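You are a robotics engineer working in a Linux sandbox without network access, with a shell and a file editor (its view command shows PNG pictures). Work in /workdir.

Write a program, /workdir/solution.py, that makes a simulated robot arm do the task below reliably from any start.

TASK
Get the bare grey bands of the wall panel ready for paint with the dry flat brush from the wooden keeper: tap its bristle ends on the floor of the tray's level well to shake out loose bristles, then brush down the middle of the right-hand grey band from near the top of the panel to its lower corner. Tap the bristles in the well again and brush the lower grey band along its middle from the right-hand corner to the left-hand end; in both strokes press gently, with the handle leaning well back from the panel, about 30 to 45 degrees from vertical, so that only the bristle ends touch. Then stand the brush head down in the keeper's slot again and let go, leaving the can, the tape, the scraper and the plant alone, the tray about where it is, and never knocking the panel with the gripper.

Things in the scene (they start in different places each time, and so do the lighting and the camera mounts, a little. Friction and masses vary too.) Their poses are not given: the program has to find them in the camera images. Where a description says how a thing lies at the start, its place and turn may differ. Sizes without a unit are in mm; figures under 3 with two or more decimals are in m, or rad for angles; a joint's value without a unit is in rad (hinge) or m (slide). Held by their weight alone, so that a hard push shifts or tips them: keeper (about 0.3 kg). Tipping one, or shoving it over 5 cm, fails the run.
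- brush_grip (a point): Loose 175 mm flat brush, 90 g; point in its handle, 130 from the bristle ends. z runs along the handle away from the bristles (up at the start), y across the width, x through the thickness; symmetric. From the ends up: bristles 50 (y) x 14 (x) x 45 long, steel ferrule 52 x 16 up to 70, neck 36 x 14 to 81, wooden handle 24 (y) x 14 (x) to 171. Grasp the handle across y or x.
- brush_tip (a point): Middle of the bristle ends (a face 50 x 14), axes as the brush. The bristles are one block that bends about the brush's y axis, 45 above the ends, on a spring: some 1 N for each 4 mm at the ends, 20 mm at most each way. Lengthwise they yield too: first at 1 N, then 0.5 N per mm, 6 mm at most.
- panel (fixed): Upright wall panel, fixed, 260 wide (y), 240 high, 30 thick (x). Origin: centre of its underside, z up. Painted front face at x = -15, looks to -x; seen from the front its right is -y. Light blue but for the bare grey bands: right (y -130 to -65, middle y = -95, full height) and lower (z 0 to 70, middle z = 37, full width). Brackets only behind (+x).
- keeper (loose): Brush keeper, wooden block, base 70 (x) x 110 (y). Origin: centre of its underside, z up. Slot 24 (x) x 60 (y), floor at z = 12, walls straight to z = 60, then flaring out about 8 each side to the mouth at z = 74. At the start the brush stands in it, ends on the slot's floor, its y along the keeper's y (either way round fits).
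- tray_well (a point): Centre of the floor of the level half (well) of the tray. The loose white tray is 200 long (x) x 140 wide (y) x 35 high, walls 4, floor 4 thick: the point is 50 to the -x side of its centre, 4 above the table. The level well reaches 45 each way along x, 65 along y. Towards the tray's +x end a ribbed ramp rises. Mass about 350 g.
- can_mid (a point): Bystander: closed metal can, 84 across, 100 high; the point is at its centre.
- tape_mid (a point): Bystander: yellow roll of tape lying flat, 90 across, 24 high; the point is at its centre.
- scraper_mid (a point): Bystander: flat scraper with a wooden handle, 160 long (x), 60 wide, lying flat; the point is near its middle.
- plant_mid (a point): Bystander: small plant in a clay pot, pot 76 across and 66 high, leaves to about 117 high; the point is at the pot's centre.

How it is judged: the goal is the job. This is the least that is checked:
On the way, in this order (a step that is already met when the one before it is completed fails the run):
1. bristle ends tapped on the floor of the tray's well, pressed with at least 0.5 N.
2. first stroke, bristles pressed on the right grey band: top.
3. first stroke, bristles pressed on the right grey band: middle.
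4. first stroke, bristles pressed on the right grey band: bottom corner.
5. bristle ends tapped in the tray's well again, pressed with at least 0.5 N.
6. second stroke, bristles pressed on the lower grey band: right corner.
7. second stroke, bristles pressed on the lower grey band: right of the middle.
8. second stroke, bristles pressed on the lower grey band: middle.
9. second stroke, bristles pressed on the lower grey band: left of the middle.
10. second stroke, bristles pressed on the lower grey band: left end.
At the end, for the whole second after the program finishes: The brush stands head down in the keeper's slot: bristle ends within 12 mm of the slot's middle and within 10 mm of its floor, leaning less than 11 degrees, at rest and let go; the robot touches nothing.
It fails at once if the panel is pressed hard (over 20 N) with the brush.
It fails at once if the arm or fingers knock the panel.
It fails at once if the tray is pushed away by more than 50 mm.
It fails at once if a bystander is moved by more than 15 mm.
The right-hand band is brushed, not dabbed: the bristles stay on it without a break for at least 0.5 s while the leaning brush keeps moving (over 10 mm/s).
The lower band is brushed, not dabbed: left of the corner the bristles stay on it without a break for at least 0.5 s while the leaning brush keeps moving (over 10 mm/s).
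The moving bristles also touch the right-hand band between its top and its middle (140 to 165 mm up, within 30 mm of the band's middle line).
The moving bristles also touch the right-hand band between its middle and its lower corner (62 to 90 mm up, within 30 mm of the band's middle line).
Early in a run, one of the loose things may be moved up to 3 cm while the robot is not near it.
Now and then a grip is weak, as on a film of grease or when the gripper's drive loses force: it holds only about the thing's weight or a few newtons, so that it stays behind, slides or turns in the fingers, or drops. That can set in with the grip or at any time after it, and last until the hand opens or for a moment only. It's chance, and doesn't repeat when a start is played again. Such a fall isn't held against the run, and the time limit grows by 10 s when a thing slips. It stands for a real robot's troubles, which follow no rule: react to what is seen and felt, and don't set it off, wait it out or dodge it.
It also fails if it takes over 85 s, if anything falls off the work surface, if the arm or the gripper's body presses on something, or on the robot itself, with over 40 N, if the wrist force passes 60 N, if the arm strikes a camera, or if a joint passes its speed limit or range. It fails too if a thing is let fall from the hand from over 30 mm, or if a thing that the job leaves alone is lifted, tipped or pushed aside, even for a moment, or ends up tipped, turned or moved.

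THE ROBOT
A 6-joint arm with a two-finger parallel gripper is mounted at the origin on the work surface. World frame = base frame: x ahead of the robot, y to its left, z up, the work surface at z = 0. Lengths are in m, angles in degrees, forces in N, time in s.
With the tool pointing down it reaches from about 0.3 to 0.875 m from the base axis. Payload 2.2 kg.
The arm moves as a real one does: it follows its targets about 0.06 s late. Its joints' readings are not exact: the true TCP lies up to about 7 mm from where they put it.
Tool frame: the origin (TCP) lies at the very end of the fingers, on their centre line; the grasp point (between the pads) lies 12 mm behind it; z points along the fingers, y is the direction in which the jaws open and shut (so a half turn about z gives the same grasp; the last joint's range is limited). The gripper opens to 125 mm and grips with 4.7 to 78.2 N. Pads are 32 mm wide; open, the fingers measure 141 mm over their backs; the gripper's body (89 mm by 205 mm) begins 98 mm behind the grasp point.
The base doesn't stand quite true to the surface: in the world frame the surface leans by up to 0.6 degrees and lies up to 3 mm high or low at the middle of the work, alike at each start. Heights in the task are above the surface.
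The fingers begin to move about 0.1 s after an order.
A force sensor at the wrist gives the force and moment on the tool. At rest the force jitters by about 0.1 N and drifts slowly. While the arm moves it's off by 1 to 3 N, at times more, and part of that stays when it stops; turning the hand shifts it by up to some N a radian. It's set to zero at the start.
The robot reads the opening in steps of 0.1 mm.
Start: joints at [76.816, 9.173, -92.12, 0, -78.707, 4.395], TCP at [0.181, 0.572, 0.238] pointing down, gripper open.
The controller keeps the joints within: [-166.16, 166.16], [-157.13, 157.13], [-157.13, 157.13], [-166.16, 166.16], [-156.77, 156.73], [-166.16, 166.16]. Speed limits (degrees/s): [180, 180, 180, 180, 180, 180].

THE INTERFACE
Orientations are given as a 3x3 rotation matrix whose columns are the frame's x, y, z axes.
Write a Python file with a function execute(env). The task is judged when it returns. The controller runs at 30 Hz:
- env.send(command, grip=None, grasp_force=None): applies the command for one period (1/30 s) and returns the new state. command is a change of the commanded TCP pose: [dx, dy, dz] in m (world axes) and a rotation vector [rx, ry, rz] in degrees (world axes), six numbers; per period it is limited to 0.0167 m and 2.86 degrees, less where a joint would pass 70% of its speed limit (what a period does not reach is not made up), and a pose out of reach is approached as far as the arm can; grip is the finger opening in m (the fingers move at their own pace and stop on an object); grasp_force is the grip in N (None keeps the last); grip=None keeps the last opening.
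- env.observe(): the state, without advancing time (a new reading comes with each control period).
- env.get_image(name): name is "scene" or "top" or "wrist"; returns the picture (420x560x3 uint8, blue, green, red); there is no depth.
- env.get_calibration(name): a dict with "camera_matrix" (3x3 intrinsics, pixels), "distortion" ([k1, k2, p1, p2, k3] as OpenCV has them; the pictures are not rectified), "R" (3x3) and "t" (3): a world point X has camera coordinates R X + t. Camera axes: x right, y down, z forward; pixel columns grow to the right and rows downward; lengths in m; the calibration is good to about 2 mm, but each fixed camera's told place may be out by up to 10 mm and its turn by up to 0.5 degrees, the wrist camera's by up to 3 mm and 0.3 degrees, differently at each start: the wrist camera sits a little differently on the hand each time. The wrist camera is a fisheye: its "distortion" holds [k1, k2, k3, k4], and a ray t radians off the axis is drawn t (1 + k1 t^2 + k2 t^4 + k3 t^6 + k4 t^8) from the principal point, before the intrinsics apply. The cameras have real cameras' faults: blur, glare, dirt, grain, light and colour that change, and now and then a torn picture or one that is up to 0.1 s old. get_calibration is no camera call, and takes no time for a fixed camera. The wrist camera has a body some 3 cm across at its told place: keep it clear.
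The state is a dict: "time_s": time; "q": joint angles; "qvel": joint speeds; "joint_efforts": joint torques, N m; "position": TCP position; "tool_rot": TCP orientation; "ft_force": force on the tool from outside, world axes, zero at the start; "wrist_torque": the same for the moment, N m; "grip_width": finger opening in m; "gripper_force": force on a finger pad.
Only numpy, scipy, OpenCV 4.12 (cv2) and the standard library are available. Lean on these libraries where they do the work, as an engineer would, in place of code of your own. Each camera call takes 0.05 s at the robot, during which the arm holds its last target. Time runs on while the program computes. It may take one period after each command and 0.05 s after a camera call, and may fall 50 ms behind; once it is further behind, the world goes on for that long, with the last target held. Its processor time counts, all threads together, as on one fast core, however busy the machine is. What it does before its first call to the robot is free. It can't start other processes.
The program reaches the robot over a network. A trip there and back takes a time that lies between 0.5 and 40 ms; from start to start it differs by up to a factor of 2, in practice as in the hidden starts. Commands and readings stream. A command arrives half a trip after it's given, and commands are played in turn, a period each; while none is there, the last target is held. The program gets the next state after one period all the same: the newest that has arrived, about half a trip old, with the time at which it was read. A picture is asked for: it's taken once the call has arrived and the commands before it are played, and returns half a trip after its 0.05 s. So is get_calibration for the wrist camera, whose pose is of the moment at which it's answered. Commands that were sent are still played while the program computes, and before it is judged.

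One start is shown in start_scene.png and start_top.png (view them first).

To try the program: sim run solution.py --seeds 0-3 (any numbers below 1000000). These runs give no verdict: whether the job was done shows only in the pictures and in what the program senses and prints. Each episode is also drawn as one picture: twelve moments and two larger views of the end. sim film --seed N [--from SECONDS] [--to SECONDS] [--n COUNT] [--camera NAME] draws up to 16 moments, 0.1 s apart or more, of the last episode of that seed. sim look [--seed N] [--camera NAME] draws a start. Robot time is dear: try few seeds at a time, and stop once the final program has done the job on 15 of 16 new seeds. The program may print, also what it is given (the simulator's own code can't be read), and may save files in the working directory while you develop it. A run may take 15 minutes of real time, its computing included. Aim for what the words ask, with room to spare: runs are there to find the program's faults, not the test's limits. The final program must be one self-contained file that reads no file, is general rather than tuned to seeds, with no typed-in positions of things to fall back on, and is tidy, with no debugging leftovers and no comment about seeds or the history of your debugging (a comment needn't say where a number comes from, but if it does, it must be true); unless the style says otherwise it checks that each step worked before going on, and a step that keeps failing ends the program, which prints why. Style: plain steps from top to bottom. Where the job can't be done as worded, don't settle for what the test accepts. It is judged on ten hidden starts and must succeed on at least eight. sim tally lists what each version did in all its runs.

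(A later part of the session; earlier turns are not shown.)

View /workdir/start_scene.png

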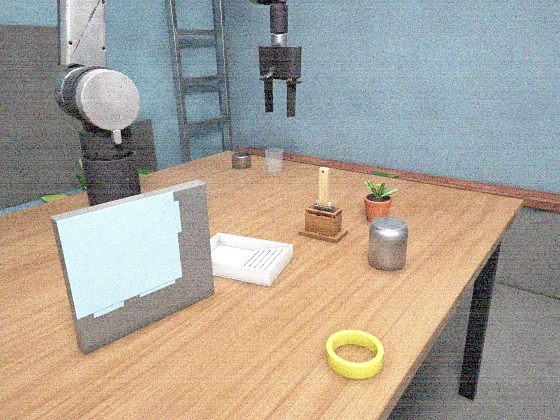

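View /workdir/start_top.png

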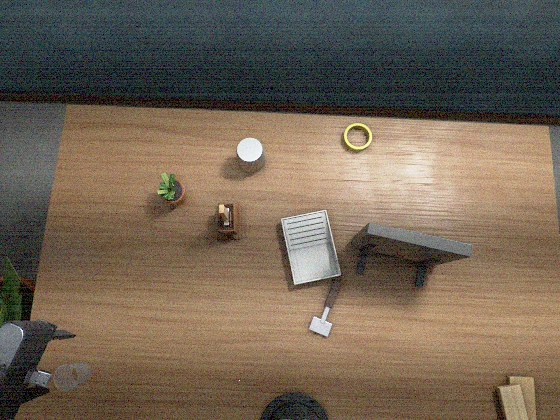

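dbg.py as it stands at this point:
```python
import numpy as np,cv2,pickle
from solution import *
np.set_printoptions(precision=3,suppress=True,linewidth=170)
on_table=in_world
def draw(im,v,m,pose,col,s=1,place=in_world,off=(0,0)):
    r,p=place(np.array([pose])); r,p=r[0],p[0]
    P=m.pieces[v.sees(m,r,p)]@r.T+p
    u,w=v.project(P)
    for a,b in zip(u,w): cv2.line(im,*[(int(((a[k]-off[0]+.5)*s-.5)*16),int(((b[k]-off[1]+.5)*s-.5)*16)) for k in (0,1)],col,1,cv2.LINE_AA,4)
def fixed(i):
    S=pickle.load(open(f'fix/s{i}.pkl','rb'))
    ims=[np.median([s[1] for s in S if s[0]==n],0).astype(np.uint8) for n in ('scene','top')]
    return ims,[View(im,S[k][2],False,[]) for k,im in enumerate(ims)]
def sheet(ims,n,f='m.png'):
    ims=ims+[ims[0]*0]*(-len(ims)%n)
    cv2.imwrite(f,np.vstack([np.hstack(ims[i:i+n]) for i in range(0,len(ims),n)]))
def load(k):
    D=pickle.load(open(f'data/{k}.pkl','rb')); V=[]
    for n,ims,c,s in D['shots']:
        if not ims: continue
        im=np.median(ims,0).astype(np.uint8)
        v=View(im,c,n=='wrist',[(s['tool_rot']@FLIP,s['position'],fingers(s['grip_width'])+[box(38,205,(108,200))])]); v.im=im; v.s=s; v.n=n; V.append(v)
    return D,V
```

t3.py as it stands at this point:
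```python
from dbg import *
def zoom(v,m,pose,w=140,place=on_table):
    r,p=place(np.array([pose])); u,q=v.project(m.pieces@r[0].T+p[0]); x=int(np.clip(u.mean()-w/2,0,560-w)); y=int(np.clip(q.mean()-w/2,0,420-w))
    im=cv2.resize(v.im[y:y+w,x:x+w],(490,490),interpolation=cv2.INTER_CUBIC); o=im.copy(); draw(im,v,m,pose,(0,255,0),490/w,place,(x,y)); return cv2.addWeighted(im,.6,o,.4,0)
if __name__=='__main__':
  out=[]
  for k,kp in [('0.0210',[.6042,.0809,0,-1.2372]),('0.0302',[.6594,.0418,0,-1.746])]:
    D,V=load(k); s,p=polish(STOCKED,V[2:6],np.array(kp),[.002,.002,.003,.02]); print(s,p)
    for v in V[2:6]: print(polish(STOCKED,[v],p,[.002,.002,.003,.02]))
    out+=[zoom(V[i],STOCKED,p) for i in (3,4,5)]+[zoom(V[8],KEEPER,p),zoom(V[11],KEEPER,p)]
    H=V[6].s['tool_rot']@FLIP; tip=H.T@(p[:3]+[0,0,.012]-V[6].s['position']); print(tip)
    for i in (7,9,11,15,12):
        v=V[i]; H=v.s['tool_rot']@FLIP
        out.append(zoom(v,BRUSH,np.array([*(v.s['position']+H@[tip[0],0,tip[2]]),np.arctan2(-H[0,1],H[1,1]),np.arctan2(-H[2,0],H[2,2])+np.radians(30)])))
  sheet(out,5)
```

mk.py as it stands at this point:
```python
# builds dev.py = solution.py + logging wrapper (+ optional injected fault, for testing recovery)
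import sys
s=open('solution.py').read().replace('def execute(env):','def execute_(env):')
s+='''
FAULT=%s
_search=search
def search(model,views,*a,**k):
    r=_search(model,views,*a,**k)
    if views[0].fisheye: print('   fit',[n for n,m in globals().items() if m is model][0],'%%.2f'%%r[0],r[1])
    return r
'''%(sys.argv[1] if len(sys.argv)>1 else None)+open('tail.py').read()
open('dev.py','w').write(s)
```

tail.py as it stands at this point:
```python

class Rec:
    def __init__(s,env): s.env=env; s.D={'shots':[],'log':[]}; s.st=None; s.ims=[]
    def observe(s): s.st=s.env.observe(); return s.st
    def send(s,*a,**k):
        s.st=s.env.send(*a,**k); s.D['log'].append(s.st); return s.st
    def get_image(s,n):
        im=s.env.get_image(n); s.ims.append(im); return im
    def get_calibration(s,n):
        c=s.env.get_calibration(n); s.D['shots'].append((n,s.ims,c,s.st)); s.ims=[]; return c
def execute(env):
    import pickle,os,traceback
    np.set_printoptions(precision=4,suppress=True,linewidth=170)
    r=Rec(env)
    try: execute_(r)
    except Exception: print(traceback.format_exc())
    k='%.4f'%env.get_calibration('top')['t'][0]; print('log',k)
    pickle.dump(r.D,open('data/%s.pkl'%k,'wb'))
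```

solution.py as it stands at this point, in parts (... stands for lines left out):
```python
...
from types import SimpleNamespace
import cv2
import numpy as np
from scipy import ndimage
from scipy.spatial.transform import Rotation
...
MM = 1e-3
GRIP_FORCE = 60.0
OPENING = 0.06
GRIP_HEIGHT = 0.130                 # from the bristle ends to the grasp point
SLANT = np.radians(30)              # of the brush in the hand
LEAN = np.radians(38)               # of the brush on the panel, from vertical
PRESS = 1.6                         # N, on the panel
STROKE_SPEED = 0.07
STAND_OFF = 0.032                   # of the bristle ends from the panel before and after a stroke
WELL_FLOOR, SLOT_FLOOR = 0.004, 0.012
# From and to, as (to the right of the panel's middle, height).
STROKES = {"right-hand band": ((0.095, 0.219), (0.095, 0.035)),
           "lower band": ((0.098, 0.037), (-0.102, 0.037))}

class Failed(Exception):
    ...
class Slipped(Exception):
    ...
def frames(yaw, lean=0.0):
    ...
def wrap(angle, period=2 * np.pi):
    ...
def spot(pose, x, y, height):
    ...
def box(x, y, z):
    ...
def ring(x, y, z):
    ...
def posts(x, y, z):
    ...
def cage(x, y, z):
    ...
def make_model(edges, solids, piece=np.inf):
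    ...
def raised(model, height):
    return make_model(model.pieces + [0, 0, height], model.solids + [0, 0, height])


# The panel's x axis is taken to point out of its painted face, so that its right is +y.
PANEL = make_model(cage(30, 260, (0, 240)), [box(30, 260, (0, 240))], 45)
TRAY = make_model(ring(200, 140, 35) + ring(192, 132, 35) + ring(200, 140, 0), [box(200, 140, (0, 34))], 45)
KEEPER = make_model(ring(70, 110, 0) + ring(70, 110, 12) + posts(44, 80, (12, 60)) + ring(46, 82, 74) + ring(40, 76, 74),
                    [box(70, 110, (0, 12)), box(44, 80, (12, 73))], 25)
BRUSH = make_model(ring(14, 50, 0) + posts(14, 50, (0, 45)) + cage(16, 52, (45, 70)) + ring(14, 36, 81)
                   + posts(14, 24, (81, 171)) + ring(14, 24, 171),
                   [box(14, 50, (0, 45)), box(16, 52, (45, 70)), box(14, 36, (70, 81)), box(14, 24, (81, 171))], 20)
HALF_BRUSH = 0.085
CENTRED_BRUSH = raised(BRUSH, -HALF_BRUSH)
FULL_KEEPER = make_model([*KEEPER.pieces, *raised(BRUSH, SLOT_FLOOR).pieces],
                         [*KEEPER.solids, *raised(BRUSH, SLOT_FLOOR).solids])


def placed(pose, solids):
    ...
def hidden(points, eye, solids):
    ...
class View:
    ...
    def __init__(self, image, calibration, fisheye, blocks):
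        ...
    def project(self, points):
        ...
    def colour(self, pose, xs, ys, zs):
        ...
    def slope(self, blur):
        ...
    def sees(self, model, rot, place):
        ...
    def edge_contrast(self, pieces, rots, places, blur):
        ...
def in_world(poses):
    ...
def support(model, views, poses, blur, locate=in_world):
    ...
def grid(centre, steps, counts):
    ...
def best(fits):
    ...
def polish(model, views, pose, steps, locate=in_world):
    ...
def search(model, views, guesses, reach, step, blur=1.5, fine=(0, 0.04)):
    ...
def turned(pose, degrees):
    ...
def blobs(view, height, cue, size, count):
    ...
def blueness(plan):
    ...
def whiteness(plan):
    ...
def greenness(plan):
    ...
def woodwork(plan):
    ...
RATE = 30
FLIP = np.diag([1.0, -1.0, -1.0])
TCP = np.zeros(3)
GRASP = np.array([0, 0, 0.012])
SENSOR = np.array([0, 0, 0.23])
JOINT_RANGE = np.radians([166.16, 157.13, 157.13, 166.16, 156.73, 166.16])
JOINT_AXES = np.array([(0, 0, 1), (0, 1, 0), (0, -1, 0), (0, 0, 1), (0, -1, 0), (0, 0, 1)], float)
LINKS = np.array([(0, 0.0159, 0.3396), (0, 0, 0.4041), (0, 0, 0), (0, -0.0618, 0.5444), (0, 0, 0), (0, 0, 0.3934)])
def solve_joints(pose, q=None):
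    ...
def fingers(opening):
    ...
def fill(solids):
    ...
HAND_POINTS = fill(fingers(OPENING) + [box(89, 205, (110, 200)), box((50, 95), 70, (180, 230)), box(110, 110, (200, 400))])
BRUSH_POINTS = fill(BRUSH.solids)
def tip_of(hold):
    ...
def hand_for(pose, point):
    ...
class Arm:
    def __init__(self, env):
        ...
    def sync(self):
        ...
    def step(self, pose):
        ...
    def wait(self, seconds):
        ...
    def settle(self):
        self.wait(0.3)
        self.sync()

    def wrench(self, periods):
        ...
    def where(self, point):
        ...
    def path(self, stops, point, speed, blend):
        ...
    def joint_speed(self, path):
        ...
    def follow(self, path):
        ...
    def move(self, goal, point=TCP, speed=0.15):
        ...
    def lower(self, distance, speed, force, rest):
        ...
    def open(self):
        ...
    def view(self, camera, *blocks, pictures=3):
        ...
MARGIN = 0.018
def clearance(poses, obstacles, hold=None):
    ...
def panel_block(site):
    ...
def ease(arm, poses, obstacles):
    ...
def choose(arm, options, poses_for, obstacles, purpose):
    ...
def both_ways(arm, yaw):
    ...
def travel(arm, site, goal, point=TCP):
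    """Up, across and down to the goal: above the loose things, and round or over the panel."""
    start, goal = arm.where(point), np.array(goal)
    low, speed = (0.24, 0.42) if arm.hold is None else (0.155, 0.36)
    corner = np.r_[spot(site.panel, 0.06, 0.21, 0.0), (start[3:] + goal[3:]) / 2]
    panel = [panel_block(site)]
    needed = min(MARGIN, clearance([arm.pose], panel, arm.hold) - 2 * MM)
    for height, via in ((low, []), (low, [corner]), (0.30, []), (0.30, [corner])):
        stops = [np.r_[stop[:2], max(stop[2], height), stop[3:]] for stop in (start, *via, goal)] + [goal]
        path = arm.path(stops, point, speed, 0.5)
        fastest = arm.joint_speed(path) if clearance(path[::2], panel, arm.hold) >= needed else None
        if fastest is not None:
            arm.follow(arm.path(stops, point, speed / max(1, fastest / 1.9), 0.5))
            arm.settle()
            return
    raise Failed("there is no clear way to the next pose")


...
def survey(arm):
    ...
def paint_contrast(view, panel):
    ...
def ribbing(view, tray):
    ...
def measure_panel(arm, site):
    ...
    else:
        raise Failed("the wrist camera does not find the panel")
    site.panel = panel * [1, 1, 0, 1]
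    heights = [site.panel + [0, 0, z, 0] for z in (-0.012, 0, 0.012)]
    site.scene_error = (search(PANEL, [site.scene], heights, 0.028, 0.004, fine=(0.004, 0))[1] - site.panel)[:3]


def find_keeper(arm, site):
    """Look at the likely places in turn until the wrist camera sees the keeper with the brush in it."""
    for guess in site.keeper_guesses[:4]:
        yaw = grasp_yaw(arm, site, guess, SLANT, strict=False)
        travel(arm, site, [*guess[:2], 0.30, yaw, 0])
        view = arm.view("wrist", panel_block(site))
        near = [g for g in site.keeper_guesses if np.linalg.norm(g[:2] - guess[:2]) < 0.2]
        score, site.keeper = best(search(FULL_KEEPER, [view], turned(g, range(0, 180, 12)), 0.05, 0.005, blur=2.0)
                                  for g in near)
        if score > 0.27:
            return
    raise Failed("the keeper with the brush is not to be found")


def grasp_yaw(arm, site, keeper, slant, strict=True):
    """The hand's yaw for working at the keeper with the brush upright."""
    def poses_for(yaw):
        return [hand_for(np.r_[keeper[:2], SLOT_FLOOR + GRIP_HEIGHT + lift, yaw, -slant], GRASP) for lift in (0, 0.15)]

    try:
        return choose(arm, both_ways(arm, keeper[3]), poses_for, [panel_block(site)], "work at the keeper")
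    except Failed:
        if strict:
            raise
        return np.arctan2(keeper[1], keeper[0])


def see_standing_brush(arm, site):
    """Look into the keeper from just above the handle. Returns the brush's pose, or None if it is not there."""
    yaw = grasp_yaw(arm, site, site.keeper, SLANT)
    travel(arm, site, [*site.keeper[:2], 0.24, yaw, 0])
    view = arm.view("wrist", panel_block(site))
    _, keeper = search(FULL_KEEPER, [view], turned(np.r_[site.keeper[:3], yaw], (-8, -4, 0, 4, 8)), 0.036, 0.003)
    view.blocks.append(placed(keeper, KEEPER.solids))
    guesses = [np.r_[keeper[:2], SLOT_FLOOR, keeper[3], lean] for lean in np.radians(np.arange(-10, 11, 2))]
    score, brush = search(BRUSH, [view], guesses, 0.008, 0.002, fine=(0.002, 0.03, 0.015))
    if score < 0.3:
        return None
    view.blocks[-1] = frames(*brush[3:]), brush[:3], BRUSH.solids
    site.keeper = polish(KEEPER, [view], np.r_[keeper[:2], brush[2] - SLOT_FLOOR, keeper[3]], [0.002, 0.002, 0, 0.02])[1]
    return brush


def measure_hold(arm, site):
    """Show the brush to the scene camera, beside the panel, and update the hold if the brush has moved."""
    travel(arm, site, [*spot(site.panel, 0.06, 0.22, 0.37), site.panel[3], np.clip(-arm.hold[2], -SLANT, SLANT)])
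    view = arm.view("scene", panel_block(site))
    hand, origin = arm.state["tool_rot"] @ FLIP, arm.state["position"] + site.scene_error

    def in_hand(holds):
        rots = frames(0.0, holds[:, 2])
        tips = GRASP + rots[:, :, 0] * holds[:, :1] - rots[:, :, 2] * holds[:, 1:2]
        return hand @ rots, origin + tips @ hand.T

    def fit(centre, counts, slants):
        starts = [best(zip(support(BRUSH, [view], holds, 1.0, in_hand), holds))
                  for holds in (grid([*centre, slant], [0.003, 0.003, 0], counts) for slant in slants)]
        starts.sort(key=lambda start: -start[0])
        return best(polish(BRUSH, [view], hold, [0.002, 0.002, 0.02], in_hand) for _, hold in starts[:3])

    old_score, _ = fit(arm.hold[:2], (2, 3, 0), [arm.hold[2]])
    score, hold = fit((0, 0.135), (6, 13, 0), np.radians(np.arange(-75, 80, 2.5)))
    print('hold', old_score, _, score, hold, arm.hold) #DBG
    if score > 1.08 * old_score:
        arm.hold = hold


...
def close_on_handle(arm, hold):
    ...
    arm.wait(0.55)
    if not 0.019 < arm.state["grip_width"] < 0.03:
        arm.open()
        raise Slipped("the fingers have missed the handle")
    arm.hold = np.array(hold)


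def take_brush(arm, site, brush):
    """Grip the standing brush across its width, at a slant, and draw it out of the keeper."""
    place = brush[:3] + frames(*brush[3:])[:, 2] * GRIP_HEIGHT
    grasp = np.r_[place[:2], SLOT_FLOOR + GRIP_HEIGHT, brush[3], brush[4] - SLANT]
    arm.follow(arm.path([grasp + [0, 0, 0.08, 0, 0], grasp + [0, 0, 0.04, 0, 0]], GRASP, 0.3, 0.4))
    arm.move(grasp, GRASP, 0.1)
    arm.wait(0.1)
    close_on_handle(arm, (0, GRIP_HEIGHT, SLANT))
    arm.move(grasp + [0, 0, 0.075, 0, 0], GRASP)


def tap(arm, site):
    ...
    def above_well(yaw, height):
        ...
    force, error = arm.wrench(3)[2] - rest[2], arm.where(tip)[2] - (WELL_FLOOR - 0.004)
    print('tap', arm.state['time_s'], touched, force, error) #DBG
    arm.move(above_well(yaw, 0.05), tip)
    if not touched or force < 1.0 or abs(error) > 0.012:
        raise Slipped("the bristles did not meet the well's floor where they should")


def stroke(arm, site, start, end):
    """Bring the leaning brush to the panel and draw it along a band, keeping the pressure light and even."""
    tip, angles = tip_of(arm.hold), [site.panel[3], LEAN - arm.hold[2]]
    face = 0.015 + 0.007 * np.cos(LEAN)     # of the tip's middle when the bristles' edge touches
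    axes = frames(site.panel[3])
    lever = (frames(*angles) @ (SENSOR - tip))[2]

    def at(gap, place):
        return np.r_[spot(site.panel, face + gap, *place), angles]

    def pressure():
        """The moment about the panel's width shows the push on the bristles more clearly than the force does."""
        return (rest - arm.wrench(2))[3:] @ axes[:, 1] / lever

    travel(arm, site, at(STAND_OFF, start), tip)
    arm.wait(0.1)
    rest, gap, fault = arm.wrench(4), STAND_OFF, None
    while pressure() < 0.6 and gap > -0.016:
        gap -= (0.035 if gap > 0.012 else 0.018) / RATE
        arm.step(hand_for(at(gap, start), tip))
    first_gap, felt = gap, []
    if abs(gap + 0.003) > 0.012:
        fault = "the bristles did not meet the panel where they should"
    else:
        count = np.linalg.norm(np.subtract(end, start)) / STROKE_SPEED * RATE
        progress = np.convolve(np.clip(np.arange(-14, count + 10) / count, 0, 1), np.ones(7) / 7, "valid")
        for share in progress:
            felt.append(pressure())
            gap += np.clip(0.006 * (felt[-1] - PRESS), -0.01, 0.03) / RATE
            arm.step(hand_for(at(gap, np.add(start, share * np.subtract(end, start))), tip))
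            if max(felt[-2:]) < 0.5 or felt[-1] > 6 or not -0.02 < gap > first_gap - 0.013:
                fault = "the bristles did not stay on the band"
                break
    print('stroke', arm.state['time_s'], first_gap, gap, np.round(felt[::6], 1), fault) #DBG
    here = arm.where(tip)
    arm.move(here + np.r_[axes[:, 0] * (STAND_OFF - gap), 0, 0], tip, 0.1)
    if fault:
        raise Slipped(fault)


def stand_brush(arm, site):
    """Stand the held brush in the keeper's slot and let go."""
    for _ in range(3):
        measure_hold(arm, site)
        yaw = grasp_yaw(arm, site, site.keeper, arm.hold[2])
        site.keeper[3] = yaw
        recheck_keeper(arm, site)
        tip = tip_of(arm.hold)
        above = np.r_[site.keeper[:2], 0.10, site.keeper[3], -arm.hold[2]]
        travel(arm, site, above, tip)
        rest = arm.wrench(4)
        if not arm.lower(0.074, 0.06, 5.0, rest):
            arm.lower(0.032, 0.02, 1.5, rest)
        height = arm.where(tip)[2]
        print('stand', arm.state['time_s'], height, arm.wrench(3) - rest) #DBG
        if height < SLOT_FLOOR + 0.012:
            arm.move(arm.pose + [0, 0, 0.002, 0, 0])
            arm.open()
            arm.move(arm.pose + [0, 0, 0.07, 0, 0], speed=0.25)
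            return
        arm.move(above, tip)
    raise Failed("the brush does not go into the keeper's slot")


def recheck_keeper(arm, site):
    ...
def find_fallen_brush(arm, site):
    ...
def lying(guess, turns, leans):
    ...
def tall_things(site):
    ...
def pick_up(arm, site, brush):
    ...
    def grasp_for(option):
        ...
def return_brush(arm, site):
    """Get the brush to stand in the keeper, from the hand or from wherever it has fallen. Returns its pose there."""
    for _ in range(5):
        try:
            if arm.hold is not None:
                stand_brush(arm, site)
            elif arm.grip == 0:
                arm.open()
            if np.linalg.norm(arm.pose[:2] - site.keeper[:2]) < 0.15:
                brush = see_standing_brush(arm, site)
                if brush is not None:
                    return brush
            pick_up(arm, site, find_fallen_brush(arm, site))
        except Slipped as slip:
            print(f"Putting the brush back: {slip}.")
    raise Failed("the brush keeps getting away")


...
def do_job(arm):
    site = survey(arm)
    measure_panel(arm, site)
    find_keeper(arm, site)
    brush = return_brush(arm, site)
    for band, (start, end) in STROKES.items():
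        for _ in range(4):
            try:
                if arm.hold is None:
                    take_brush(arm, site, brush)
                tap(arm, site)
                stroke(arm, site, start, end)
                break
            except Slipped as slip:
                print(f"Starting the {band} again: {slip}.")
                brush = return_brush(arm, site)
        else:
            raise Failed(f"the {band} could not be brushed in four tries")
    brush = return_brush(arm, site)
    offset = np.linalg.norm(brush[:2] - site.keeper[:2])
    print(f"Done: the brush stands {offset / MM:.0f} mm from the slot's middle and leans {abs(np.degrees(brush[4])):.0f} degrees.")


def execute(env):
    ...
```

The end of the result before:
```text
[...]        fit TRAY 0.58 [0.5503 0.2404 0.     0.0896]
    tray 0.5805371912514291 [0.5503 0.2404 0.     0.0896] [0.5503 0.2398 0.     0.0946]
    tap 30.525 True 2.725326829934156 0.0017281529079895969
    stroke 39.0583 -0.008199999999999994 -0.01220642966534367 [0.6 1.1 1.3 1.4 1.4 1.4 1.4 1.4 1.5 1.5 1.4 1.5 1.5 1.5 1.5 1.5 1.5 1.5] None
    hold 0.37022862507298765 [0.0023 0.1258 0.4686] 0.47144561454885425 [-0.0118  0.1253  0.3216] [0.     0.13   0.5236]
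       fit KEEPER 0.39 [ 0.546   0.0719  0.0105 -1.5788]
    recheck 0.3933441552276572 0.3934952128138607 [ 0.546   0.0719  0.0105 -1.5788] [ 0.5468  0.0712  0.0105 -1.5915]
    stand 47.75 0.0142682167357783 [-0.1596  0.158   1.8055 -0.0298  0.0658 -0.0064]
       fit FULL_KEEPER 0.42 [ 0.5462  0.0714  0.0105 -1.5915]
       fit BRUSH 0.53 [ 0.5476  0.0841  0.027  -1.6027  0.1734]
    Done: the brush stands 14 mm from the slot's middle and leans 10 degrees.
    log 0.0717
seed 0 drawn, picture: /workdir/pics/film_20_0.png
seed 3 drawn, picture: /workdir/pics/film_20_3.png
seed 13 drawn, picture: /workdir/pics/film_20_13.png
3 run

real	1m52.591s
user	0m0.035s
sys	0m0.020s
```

```bash
cd /workdir; cat > t5.py <<'E'
from dbg import *
from t3 import zoom
D,V=load('0.0717'); print([(i,v.n,v.s['time_s']) for i,v in enumerate(V)])
sheet([zoom(V[4],BRUSH,np.array([0.5506,0.0824,0.0225,-1.6077,0.1921])),zoom(V[4],FULL_KEEPER,np.array([0.5488,0.0717,0.,-1.589])),zoom(V[-1],BRUSH,np.array([0.5476,0.0841,0.027,-1.6027,0.1734])),cv2.resize(V[7].im[:280,140:420],(490,490))],4)
E
python3 t5.py
```

View /workdir/m.png

View /workdir/pics/film_20_13.png

```text
[(0, 'top', 0.0), (1, 'scene', 0.0), (2, 'wrist', 4.2), (3, 'wrist', 6.2583), (4, 'wrist', 7.6583), (5, 'wrist', 13.4333), (6, 'wrist', 27.6833), (7, 'scene', 41.7917), (8, 'wrist', 44.2083), (9, 'wrist', 50.25)]
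```

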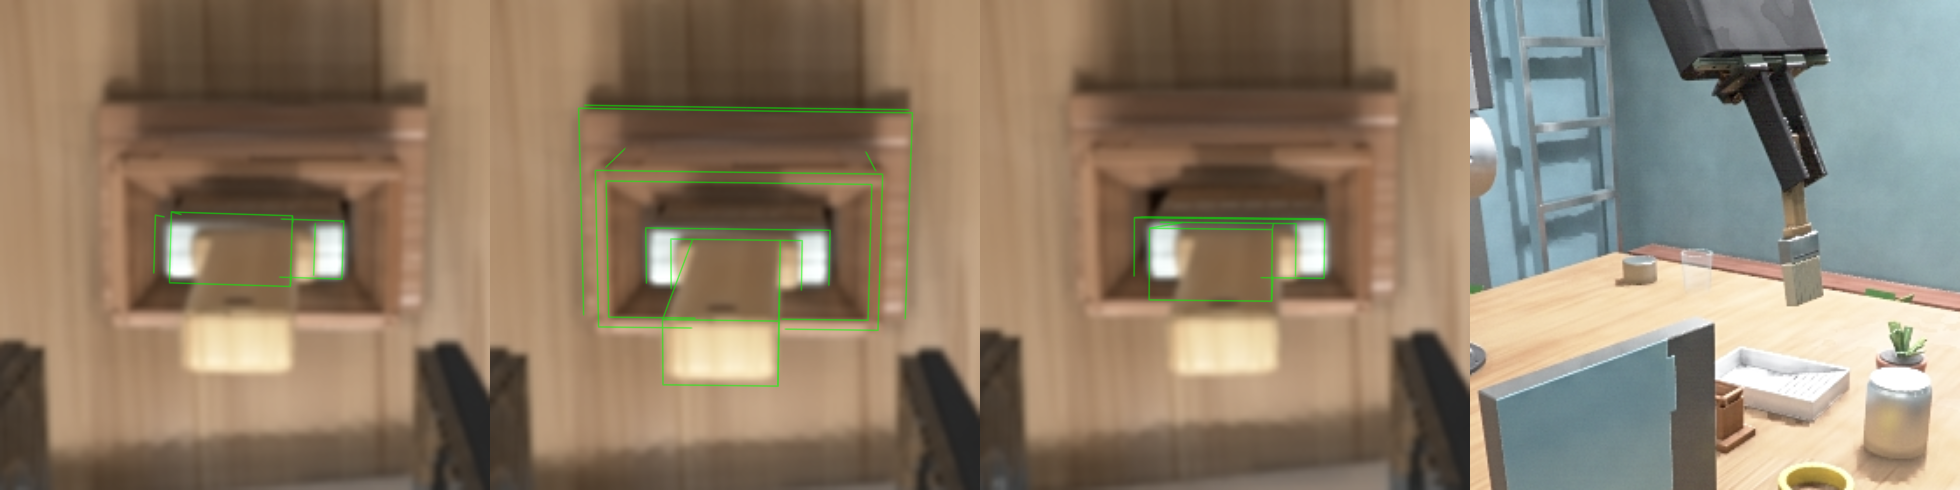

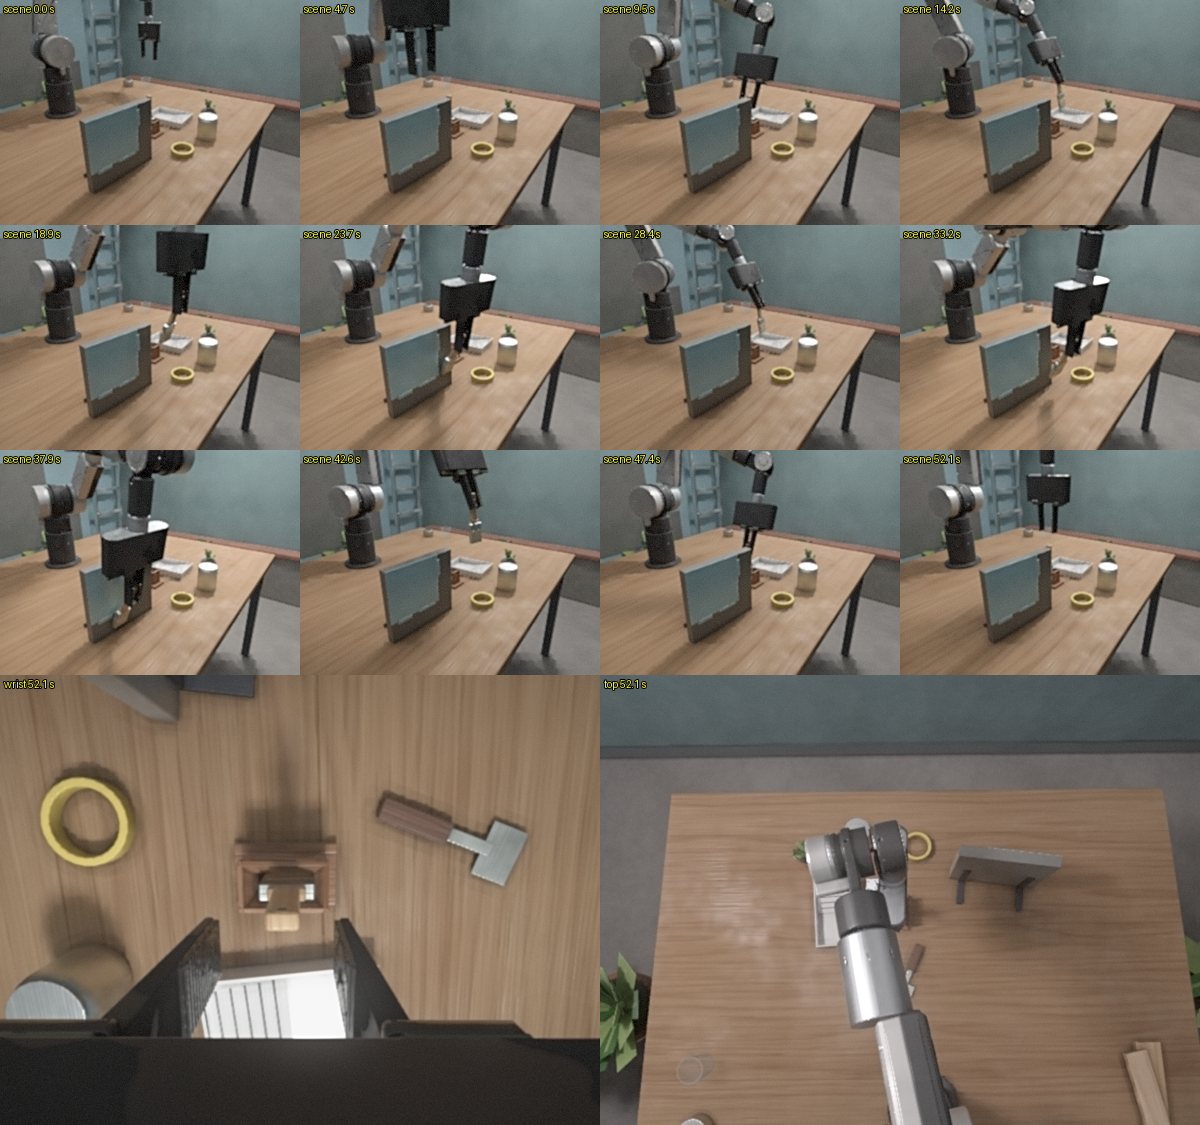

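```bash
cd /workdir; python3 - <<'E'
s=open('solution.py').read()
def rep(a,b,n=1):
    global s
    assert s.count(a)>=1,a
    s=s.replace(a,b)
def fn(name,new,nxt):
    global s
    a=s.index('def '+name+'('); b=s.index(nxt,a); s=s[:a]+new+s[b:]
rep('ring(14, 24, 171),','ring(12.5, 22.5, 171),')
rep('HALF_BRUSH = 0.085','''# What shows of the brush in the keeper; the handle's end counts double.
STANDING_BRUSH = make_model(ring(16, 52, 70) + posts(14, 24, (81, 171)) + 2 * ring(12.5, 22.5, 171), BRUSH.solids, 20)
HALF_BRUSH = 0.085''')
rep('self.wait(0.3)\n        self.sync()','self.wait(0.23)\n        self.sync()')
rep('(0.24, 0.42) if arm.hold is None else (0.155, 0.36)','(0.225, 0.46) if arm.hold is None else (0.155, 0.42)')
fn('find_keeper','''def find_keeper(arm, site):
    """Look at the likely places in turn until the wrist camera sees the keeper. Returns the brush's pose in it."""
    for guess in site.keeper_guesses[:4]:
        travel(arm, site, [*guess[:2], 0.29, grasp_yaw(arm, site, guess, SLANT, strict=False), 0])
        view = arm.view("wrist", panel_block(site))
        near = [g for g in site.keeper_guesses if np.linalg.norm(g[:2] - guess[:2]) < 0.2]
        score, site.keeper = best(search(FULL_KEEPER, [view], turned(g, range(0, 180, 12)), 0.05, 0.005, blur=2.0)
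                                  for g in near)
        brush = see_standing_brush(arm, site, view) if score > 0.25 else None
        if brush is not None:
            return brush
    raise Failed("the keeper with the brush is not to be found")


''','def grasp_yaw')
fn('see_standing_brush','''def see_standing_brush(arm, site, first_view=None):
    """Look into the keeper from either side of the handle. Returns the brush's pose, or None if it is not there."""
    site.keeper[3] = yaw = grasp_yaw(arm, site, site.keeper, SLANT)
    if first_view is None:
        travel(arm, site, [*site.keeper[:2], 0.25, yaw, 0])
        first_view = arm.view("wrist", panel_block(site))
    travel(arm, site, [*spot(site.keeper, -0.02, 0, 0.23), yaw, -SLANT], GRASP)
    views = [first_view, arm.view("wrist", panel_block(site))]
    _, keeper = search(FULL_KEEPER, views, turned(site.keeper, (-8, -4, 0, 4, 8)), 0.03, 0.003)
    for view in views:
        view.blocks.append(placed(keeper, KEEPER.solids))
    guesses = [np.r_[keeper[:2], SLOT_FLOOR, keeper[3], lean] for lean in np.radians(np.arange(-10, 11, 2))]
    score, brush = search(STANDING_BRUSH, views, guesses, 0.008, 0.002, fine=(0, 0.03, 0.015))
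    if score < 0.28:
        return None
    for view in views:
        view.blocks[-1] = frames(*brush[3:]), brush[:3], BRUSH.solids
    site.keeper = polish(KEEPER, views, keeper, [0.002, 0.002, 0, 0.02])[1]
    return brush


''','def measure_hold')
rep('''    arm.follow(arm.path([grasp + [0, 0, 0.08, 0, 0], grasp + [0, 0, 0.04, 0, 0]], GRASP, 0.3, 0.4))
    arm.move(grasp, GRASP, 0.1)
''','''    arm.follow(arm.path([grasp + [0, 0, 0.065, 0, 0], grasp], GRASP, 0.15, 0.35))
''')
rep('''    arm.move(grasp + [0, 0, 0.075, 0, 0], GRASP)
''','''    arm.move(grasp + [0, 0, 0.065, 0, 0], GRASP, 0.2)
''')
fn('tap','''def above_well(arm, site, height):
    """The pose of the upright brush's ends over the middle of the well, turned so that the hand has room."""
    def pose(yaw, z):
        return np.r_[spot(site.tray, -0.05, 0, z), yaw, -SLANT]

    yaws = wrap(site.tray[3], np.pi) + np.radians([0, 25, -25, 50, -50, 75, -75])
    return pose(choose(arm, yaws, lambda yaw: [hand_for(pose(yaw, z), tip_of(arm.hold)) for z in (0, 0.16)],
                       [panel_block(site)], "tap in the well"), height)


def measure_tray(arm, site):
    """Look past the held brush at the tray."""
    travel(arm, site, above_well(arm, site, 0.155), tip_of(arm.hold))
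    for _ in range(3):
        view = arm.view("wrist", panel_block(site))
        score, tray = search(TRAY, [view], turned(site.tray, range(-15, 16, 5)), 0.05, 0.005)
        if score > 0.3:
            site.tray = tray
            return
    raise Failed("the wrist camera does not find the tray")


def tap(arm, site):
    """Tap the bristle ends on the floor of the well."""
    tip, above = tip_of(arm.hold), above_well(arm, site, 0.042)
    travel(arm, site, above, tip)
    arm.wait(0.1)
    rest = arm.wrench(4)
    touched = arm.lower(0.026, 0.055, 3.0, rest) or arm.lower(0.028, 0.022, 1.6, rest)
    arm.wait(0.17)
    force, height = arm.wrench(3)[2] - rest[2], arm.where(tip)[2]
    print('tap', arm.state['time_s'], touched, force, height) #DBG
    if not touched or force < 1.0 or abs(height + 0.004 - WELL_FLOOR) > 0.012:
        raise Slipped("the bristles did not meet the well's floor where they should")


''','def stroke')
rep('''                    take_brush(arm, site, brush)
''','''                    take_brush(arm, site, brush)
                    measure_tray(arm, site)
''')
rep('''    find_keeper(arm, site)
    brush = return_brush(arm, site)
''','''    brush = find_keeper(arm, site)
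''')
rep('''        if not arm.lower(0.074, 0.06, 5.0, rest):
            arm.lower(0.032, 0.02, 1.5, rest)
        height = arm.where(tip)[2]
''','''        landed = arm.lower(0.07, 0.075, 5.0, rest) or arm.lower(0.035, 0.025, 1.3, rest)
        height = arm.where(tip)[2]
''')
rep('site.keeper[:2], 0.10, site','site.keeper[:2], 0.096, site')
rep('if height < SLOT_FLOOR + 0.012:','if landed and height < SLOT_FLOOR + 0.018:')
rep('''            arm.move(arm.pose + [0, 0, 0.002, 0, 0])
            arm.open()
            arm.move(arm.pose + [0, 0, 0.07, 0, 0], speed=0.25)
''','''            arm.step(arm.pose + [0, 0, 0.001, 0, 0])
            arm.open()
            arm.move(arm.pose + [0, 0, 0.06, 0, 0], speed=0.3)
''')
rep('gap -= (0.035 if gap > 0.012 else 0.018)','gap -= (0.045 if gap > 0.012 else 0.02)')
rep('STROKE_SPEED = 0.07','STROKE_SPEED = 0.08')
open('solution.py','w').write(s)
t=open('tail.py').read()
t=t.replace('''        s.st=s.env.send(*a,**k);''','''        if FAULT:
            kind,t0=FAULT[s.key%len(FAULT)]; c,g,f=a; t=s.st['time_s']
            if t>t0 and not s.done and g==0:
                s.on=s.on or t
                if kind=='weak': f=4.7
                if kind=='drop':
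                    if t<s.on+.5: g=.03
                    else: s.done=True
            elif s.on: s.done=True
            a=(c,g,f)
        s.st=s.env.send(*a,**k);''').replace("s.ims=[]\n    def observe","s.ims=[]; s.on=0; s.done=False; s.key=int(round(env.get_calibration('top')['t'][0]*1e4))\n    def observe").replace("    r=Rec(env)\n","    r=Rec(env)\n    if FAULT: print('FAULT',FAULT[r.key%len(FAULT)])\n")
open('tail.py','w').write(t)
E
python3 mk.py; time sim run dev.py --seeds 13,1,2,11
```

```text
seed 13: ran (45.45 s, 1.55 s of it while the program computed)
  peaks (forces smoothed over 0.04 s; joint_speed as a share of its limit): {'wrist_N': 4.48, 'joint_speed': 0.67}
  printed:
       fit PANEL 0.57 [ 0.654  -0.2212 -0.0075 -0.1106]
       fit FULL_KEEPER 0.43 [0.548  0.0717 0.     1.5726]
       fit FULL_KEEPER 0.21 [0.3979 0.0296 0.     1.4783]
       fit FULL_KEEPER 0.17 [ 0.5612 -0.0077  0.     -0.005 ]
       fit FULL_KEEPER 0.44 [ 0.5484  0.0715  0.     -1.5738]
       fit STANDING_BRUSH 0.54 [ 0.5485  0.0718  0.012  -1.5776  0.0037]
       fit TRAY 0.58 [0.5506 0.2398 0.     0.0946]
    tap 14.5333 True 2.554972802299229 -0.0005486584151422752
    stroke 21.1333 0.0003333333333333234 0.00014484561825456438 [0.7 1.4 1.6 1.6 1.9 1.7 1.6 1.6 1.5 1.5 1.6 1.6 1.6 1.6 1.9] None
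    tap 25.7667 True 2.794286674534399 0.002721075705559614
    stroke 32.5667 -0.00100000000000001 -0.00332685467860801 [0.8 1.4 1.7 1.6 1.6 1.5 1.5 1.5 1.5 1.4 1.5 1.4 1.4 1.4 1.4 1.6] None
    hold 0.4833064797268988 [-0.0008  0.1265  0.5011] 0.4843204178384575 [-0.0005  0.1263  0.5025] [0.     0.13   0.5236]
       fit KEEPER 0.38 [ 0.5469  0.0695  0.     -1.5911]
    recheck 0.38018891651872483 0.38019905665327997 [ 0.5469  0.0695  0.     -1.5911] [ 0.5464  0.0703  0.     -1.5838]
    stand 40.3667 0.009547325906994503 [ 0.3376  0.1482  1.3271 -0.1051  0.0038  0.0132]
       fit FULL_KEEPER 0.43 [ 0.5464  0.0719  0.     -1.5838]
       fit STANDING_BRUSH 0.51 [ 0.5464  0.0723  0.012  -1.5838  0.0037]
    Done: the brush stands 2 mm from the slot's middle and leans 0 degrees.
    log 0.0717
seed 1: ran (43.78 s, 1.97 s of it while the program computed)
  peaks (forces smoothed over 0.04 s; joint_speed as a share of its limit): {'wrist_N': 4.24, 'joint_speed': 0.64}
  printed:
       fit PANEL 0.62 [ 0.4673 -0.1345 -0.0075 -0.1803]
       fit FULL_KEEPER 0.53 [0.5838 0.2558 0.     1.7531]
       fit FULL_KEEPER 0.53 [0.5838 0.2556 0.     4.8971]
       fit FULL_KEEPER 0.50 [ 0.583   0.2544  0.     -1.3883]
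       fit STANDING_BRUSH 0.58 [ 0.5825  0.2552  0.012  -1.4033  0.    ]
       fit TRAY 0.65 [0.649  0.1183 0.     0.2464]
    tap 13.9917 True 2.4305279780508946 -0.002457965574084134
    stroke 20.025 -0.00033333333333334324 -0.00015093382654695326 [0.8 1.5 1.7 1.6 1.9 1.8 1.7 1.6 1.6 1.6 1.6 1.5 1.6 1.5 1.8] None
    tap 24.4583 True 2.180092648293952 2.0923092442712288e-05
    stroke 31.025 0.0003333333333333234 -0.0018192511007497703 [0.7 1.4 1.6 1.7 1.6 1.5 1.6 1.6 1.8 1.4 1.3 1.3 1.4 1.4 1.5 1.5] None
    hold 0.44514984069673563 [-0.001   0.1232  0.5061] 0.44612334168702483 [0.0003 0.123  0.5125] [0.     0.13   0.5236]
       fit KEEPER 0.51 [ 0.5835  0.2542  0.     -1.4408]
    recheck 0.5142565777658598 0.5142131846468385 [ 0.5835  0.2542  0.     -1.4408] [ 0.586   0.2542  0.     -1.4008]
    stand 38.7417 0.007653281099393713 [-1.1225  0.087   2.1475 -0.2294  0.3137 -0.1566]
       fit FULL_KEEPER 0.50 [ 0.586   0.2553  0.     -1.396 ]
       fit STANDING_BRUSH 0.59 [ 0.586   0.2552  0.012  -1.4185  0.    ]
    Done: the brush stands 1 mm from the slot's middle and leans 0 degrees.
    log 0.0915
seed 2: ran (43.05 s, 1.4 s of it while the program computed)
  peaks (forces smoothed over 0.04 s; joint_speed as a share of its limit): {'wrist_N': 4.7, 'joint_speed': 0.59}
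  printed:
       fit PANEL 0.51 [ 0.5143 -0.2357 -0.0105 -0.2028]
       fit FULL_KEEPER 0.45 [0.5376 0.3752 0.     1.129 ]
       fit FULL_KEEPER 0.43 [0.5378 0.3761 0.     1.104 ]
       fit STANDING_BRUSH 0.53 [ 0.5379  0.3774  0.012   1.104  -0.0087]
       fit TRAY 0.59 [0.6344 0.1027 0.     6.049 ]
    tap 14.5667 True 2.5134725535027522 -0.0009760675183521778
    stroke 20.3 0.0003333333333333234 -1.5474479910143276e-05 [0.6 1.4 1.5 1.6 1.8 1.7 1.7 1.6 1.6 1.6 1.5 1.6 1.6 1.5 1.8] None
    tap 24.3667 True 2.181074684003291 0.0017027140623886855
    stroke 30.6 -0.00033333333333334324 -0.0023958650347525876 [0.8 1.5 1.6 1.6 1.8 1.6 1.6 1.5 1.4 1.4 1.4 1.5 1.4 1.4 1.4 1.5] None
    hold 0.5388287929142874 [-0.0018  0.1207  0.5086] 0.5389349573371385 [-0.0023  0.1208  0.5047] [0.     0.13   0.5236]
       fit KEEPER 0.40 [0.5356 0.3751 0.     1.1315]
    recheck 0.4003811360176296 0.4005128150234437 [0.5356 0.3751 0.     1.1315] [0.5381 0.3731 0.     1.1265]
    stand 38.0167 0.00970156748624329 [-0.0562 -0.3298  1.4644  0.0762 -0.0072  0.0106]
       fit FULL_KEEPER 0.42 [0.5373 0.3729 0.     1.1163]
       fit STANDING_BRUSH 0.55 [ 0.5377  0.3732  0.012   1.1163 -0.0037]
    Done: the brush stands 3 mm from the slot's middle and leans 0 degrees.
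    log 0.1092
seed 11: ran (67.93 s, 1.92 s of it while the program computed)
  peaks (forces smoothed over 0.04 s; joint_speed as a share of its limit): {'wrist_N': 4.36, 'joint_speed': 0.61}
  printed:
       fit PANEL 0.54 [ 0.467  -0.3882 -0.0135 -0.2283]
       fit FULL_KEEPER 0.42 [0.4431 0.1826 0.     4.3262]
       fit FULL_KEEPER 0.42 [0.4433 0.1826 0.     7.4623]
       fit FULL_KEEPER 0.41 [0.4438 0.1826 0.     1.1396]
       fit STANDING_BRUSH 0.53 [0.4426 0.1814 0.012  1.1733 0.    ]
       fit TRAY 0.54 [0.5358 0.3804 0.     0.0246]
    tap 15.2667 True 2.643718837499233 0.0012005264484426098
    stroke 22.1333 -0.00100000000000001 -0.0011435078243220733 [0.7 1.4 1.6 1.7 1.8 1.7 1.7 1.6 1.6 1.6 1.6 1.5 1.6 1.6 1.8] None
    tap 27.1667 True 2.619301823372933 0.002954046167590957
    stroke 30.4 0.027499999999999997 0.027499999999999997 [] the bristles did not meet the panel where they should
    Starting the lower band again: the bristles did not meet the panel where they should.
    hold 0.5583195854072978 [0.0057 0.1227 0.5311] 0.55840857555208 [0.0057 0.1228 0.5297] [0.     0.13   0.5236]
       fit KEEPER 0.41 [0.4461 0.1849 0.     1.1968]
    recheck 0.4136456843781226 0.4136836263361679 [0.4461 0.1849 0.     1.1968] [0.4463 0.1836 0.     1.1846]
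    stand 37.2667 0.009470789744121605 [-0.4354 -0.9025  1.3734 -0.1202  0.0984 -0.0039]
       fit FULL_KEEPER 0.43 [0.4461 0.1842 0.     1.1596]
       fit STANDING_BRUSH 0.51 [ 0.4465  0.1862  0.012   1.1633 -0.0124]
       fit TRAY 0.54 [0.5358 0.3804 0.     0.0274]
    tap 48.3083 True 2.900052568908002 0.001122849607933074
    stroke 55.5083 0.00099999999999999 -0.001344218683293655 [0.7 1.4 1.6 1.6 1.6 1.5 1.5 1.4 1.5 1.4 1.5 1.5 1.5 1.5 1.4 1.5] None
    hold 0.5598212811294534 [0.0048 0.1225 0.5361] 0.5598212811294534 [0.0048 0.1225 0.5361] [0.     0.13   0.5236]
       fit KEEPER 0.41 [0.4461 0.1849 0.     1.2018]
    recheck 0.41309636921412146 0.4129959355362994 [0.4461 0.1849 0.     1.2018] [0.4464 0.1839 0.     1.1596]
    stand 62.9583 0.008683313452080524 [-0.4247 -0.0273  1.5915  0.1602  0.0302  0.047 ]
       fit FULL_KEEPER 0.41 [0.4454 0.183  0.     1.1696]
       fit STANDING_BRUSH 0.49 [ 0.4447  0.1831  0.012   1.1358 -0.0019]
    Done: the brush stands 2 mm from the slot's middle and leans 0 degrees.
    log 0.0374
seed 1 drawn, picture: /workdir/pics/film_24_1.png
seed 2 drawn, picture: /workdir/pics/film_24_2.png
seed 11 drawn, picture: /workdir/pics/film_24_11.png
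seed 13 drawn, picture: /workdir/pics/film_24_13.png
4 run

real	1m24.922s
user	0m0.034s
sys	0m0.012s
```

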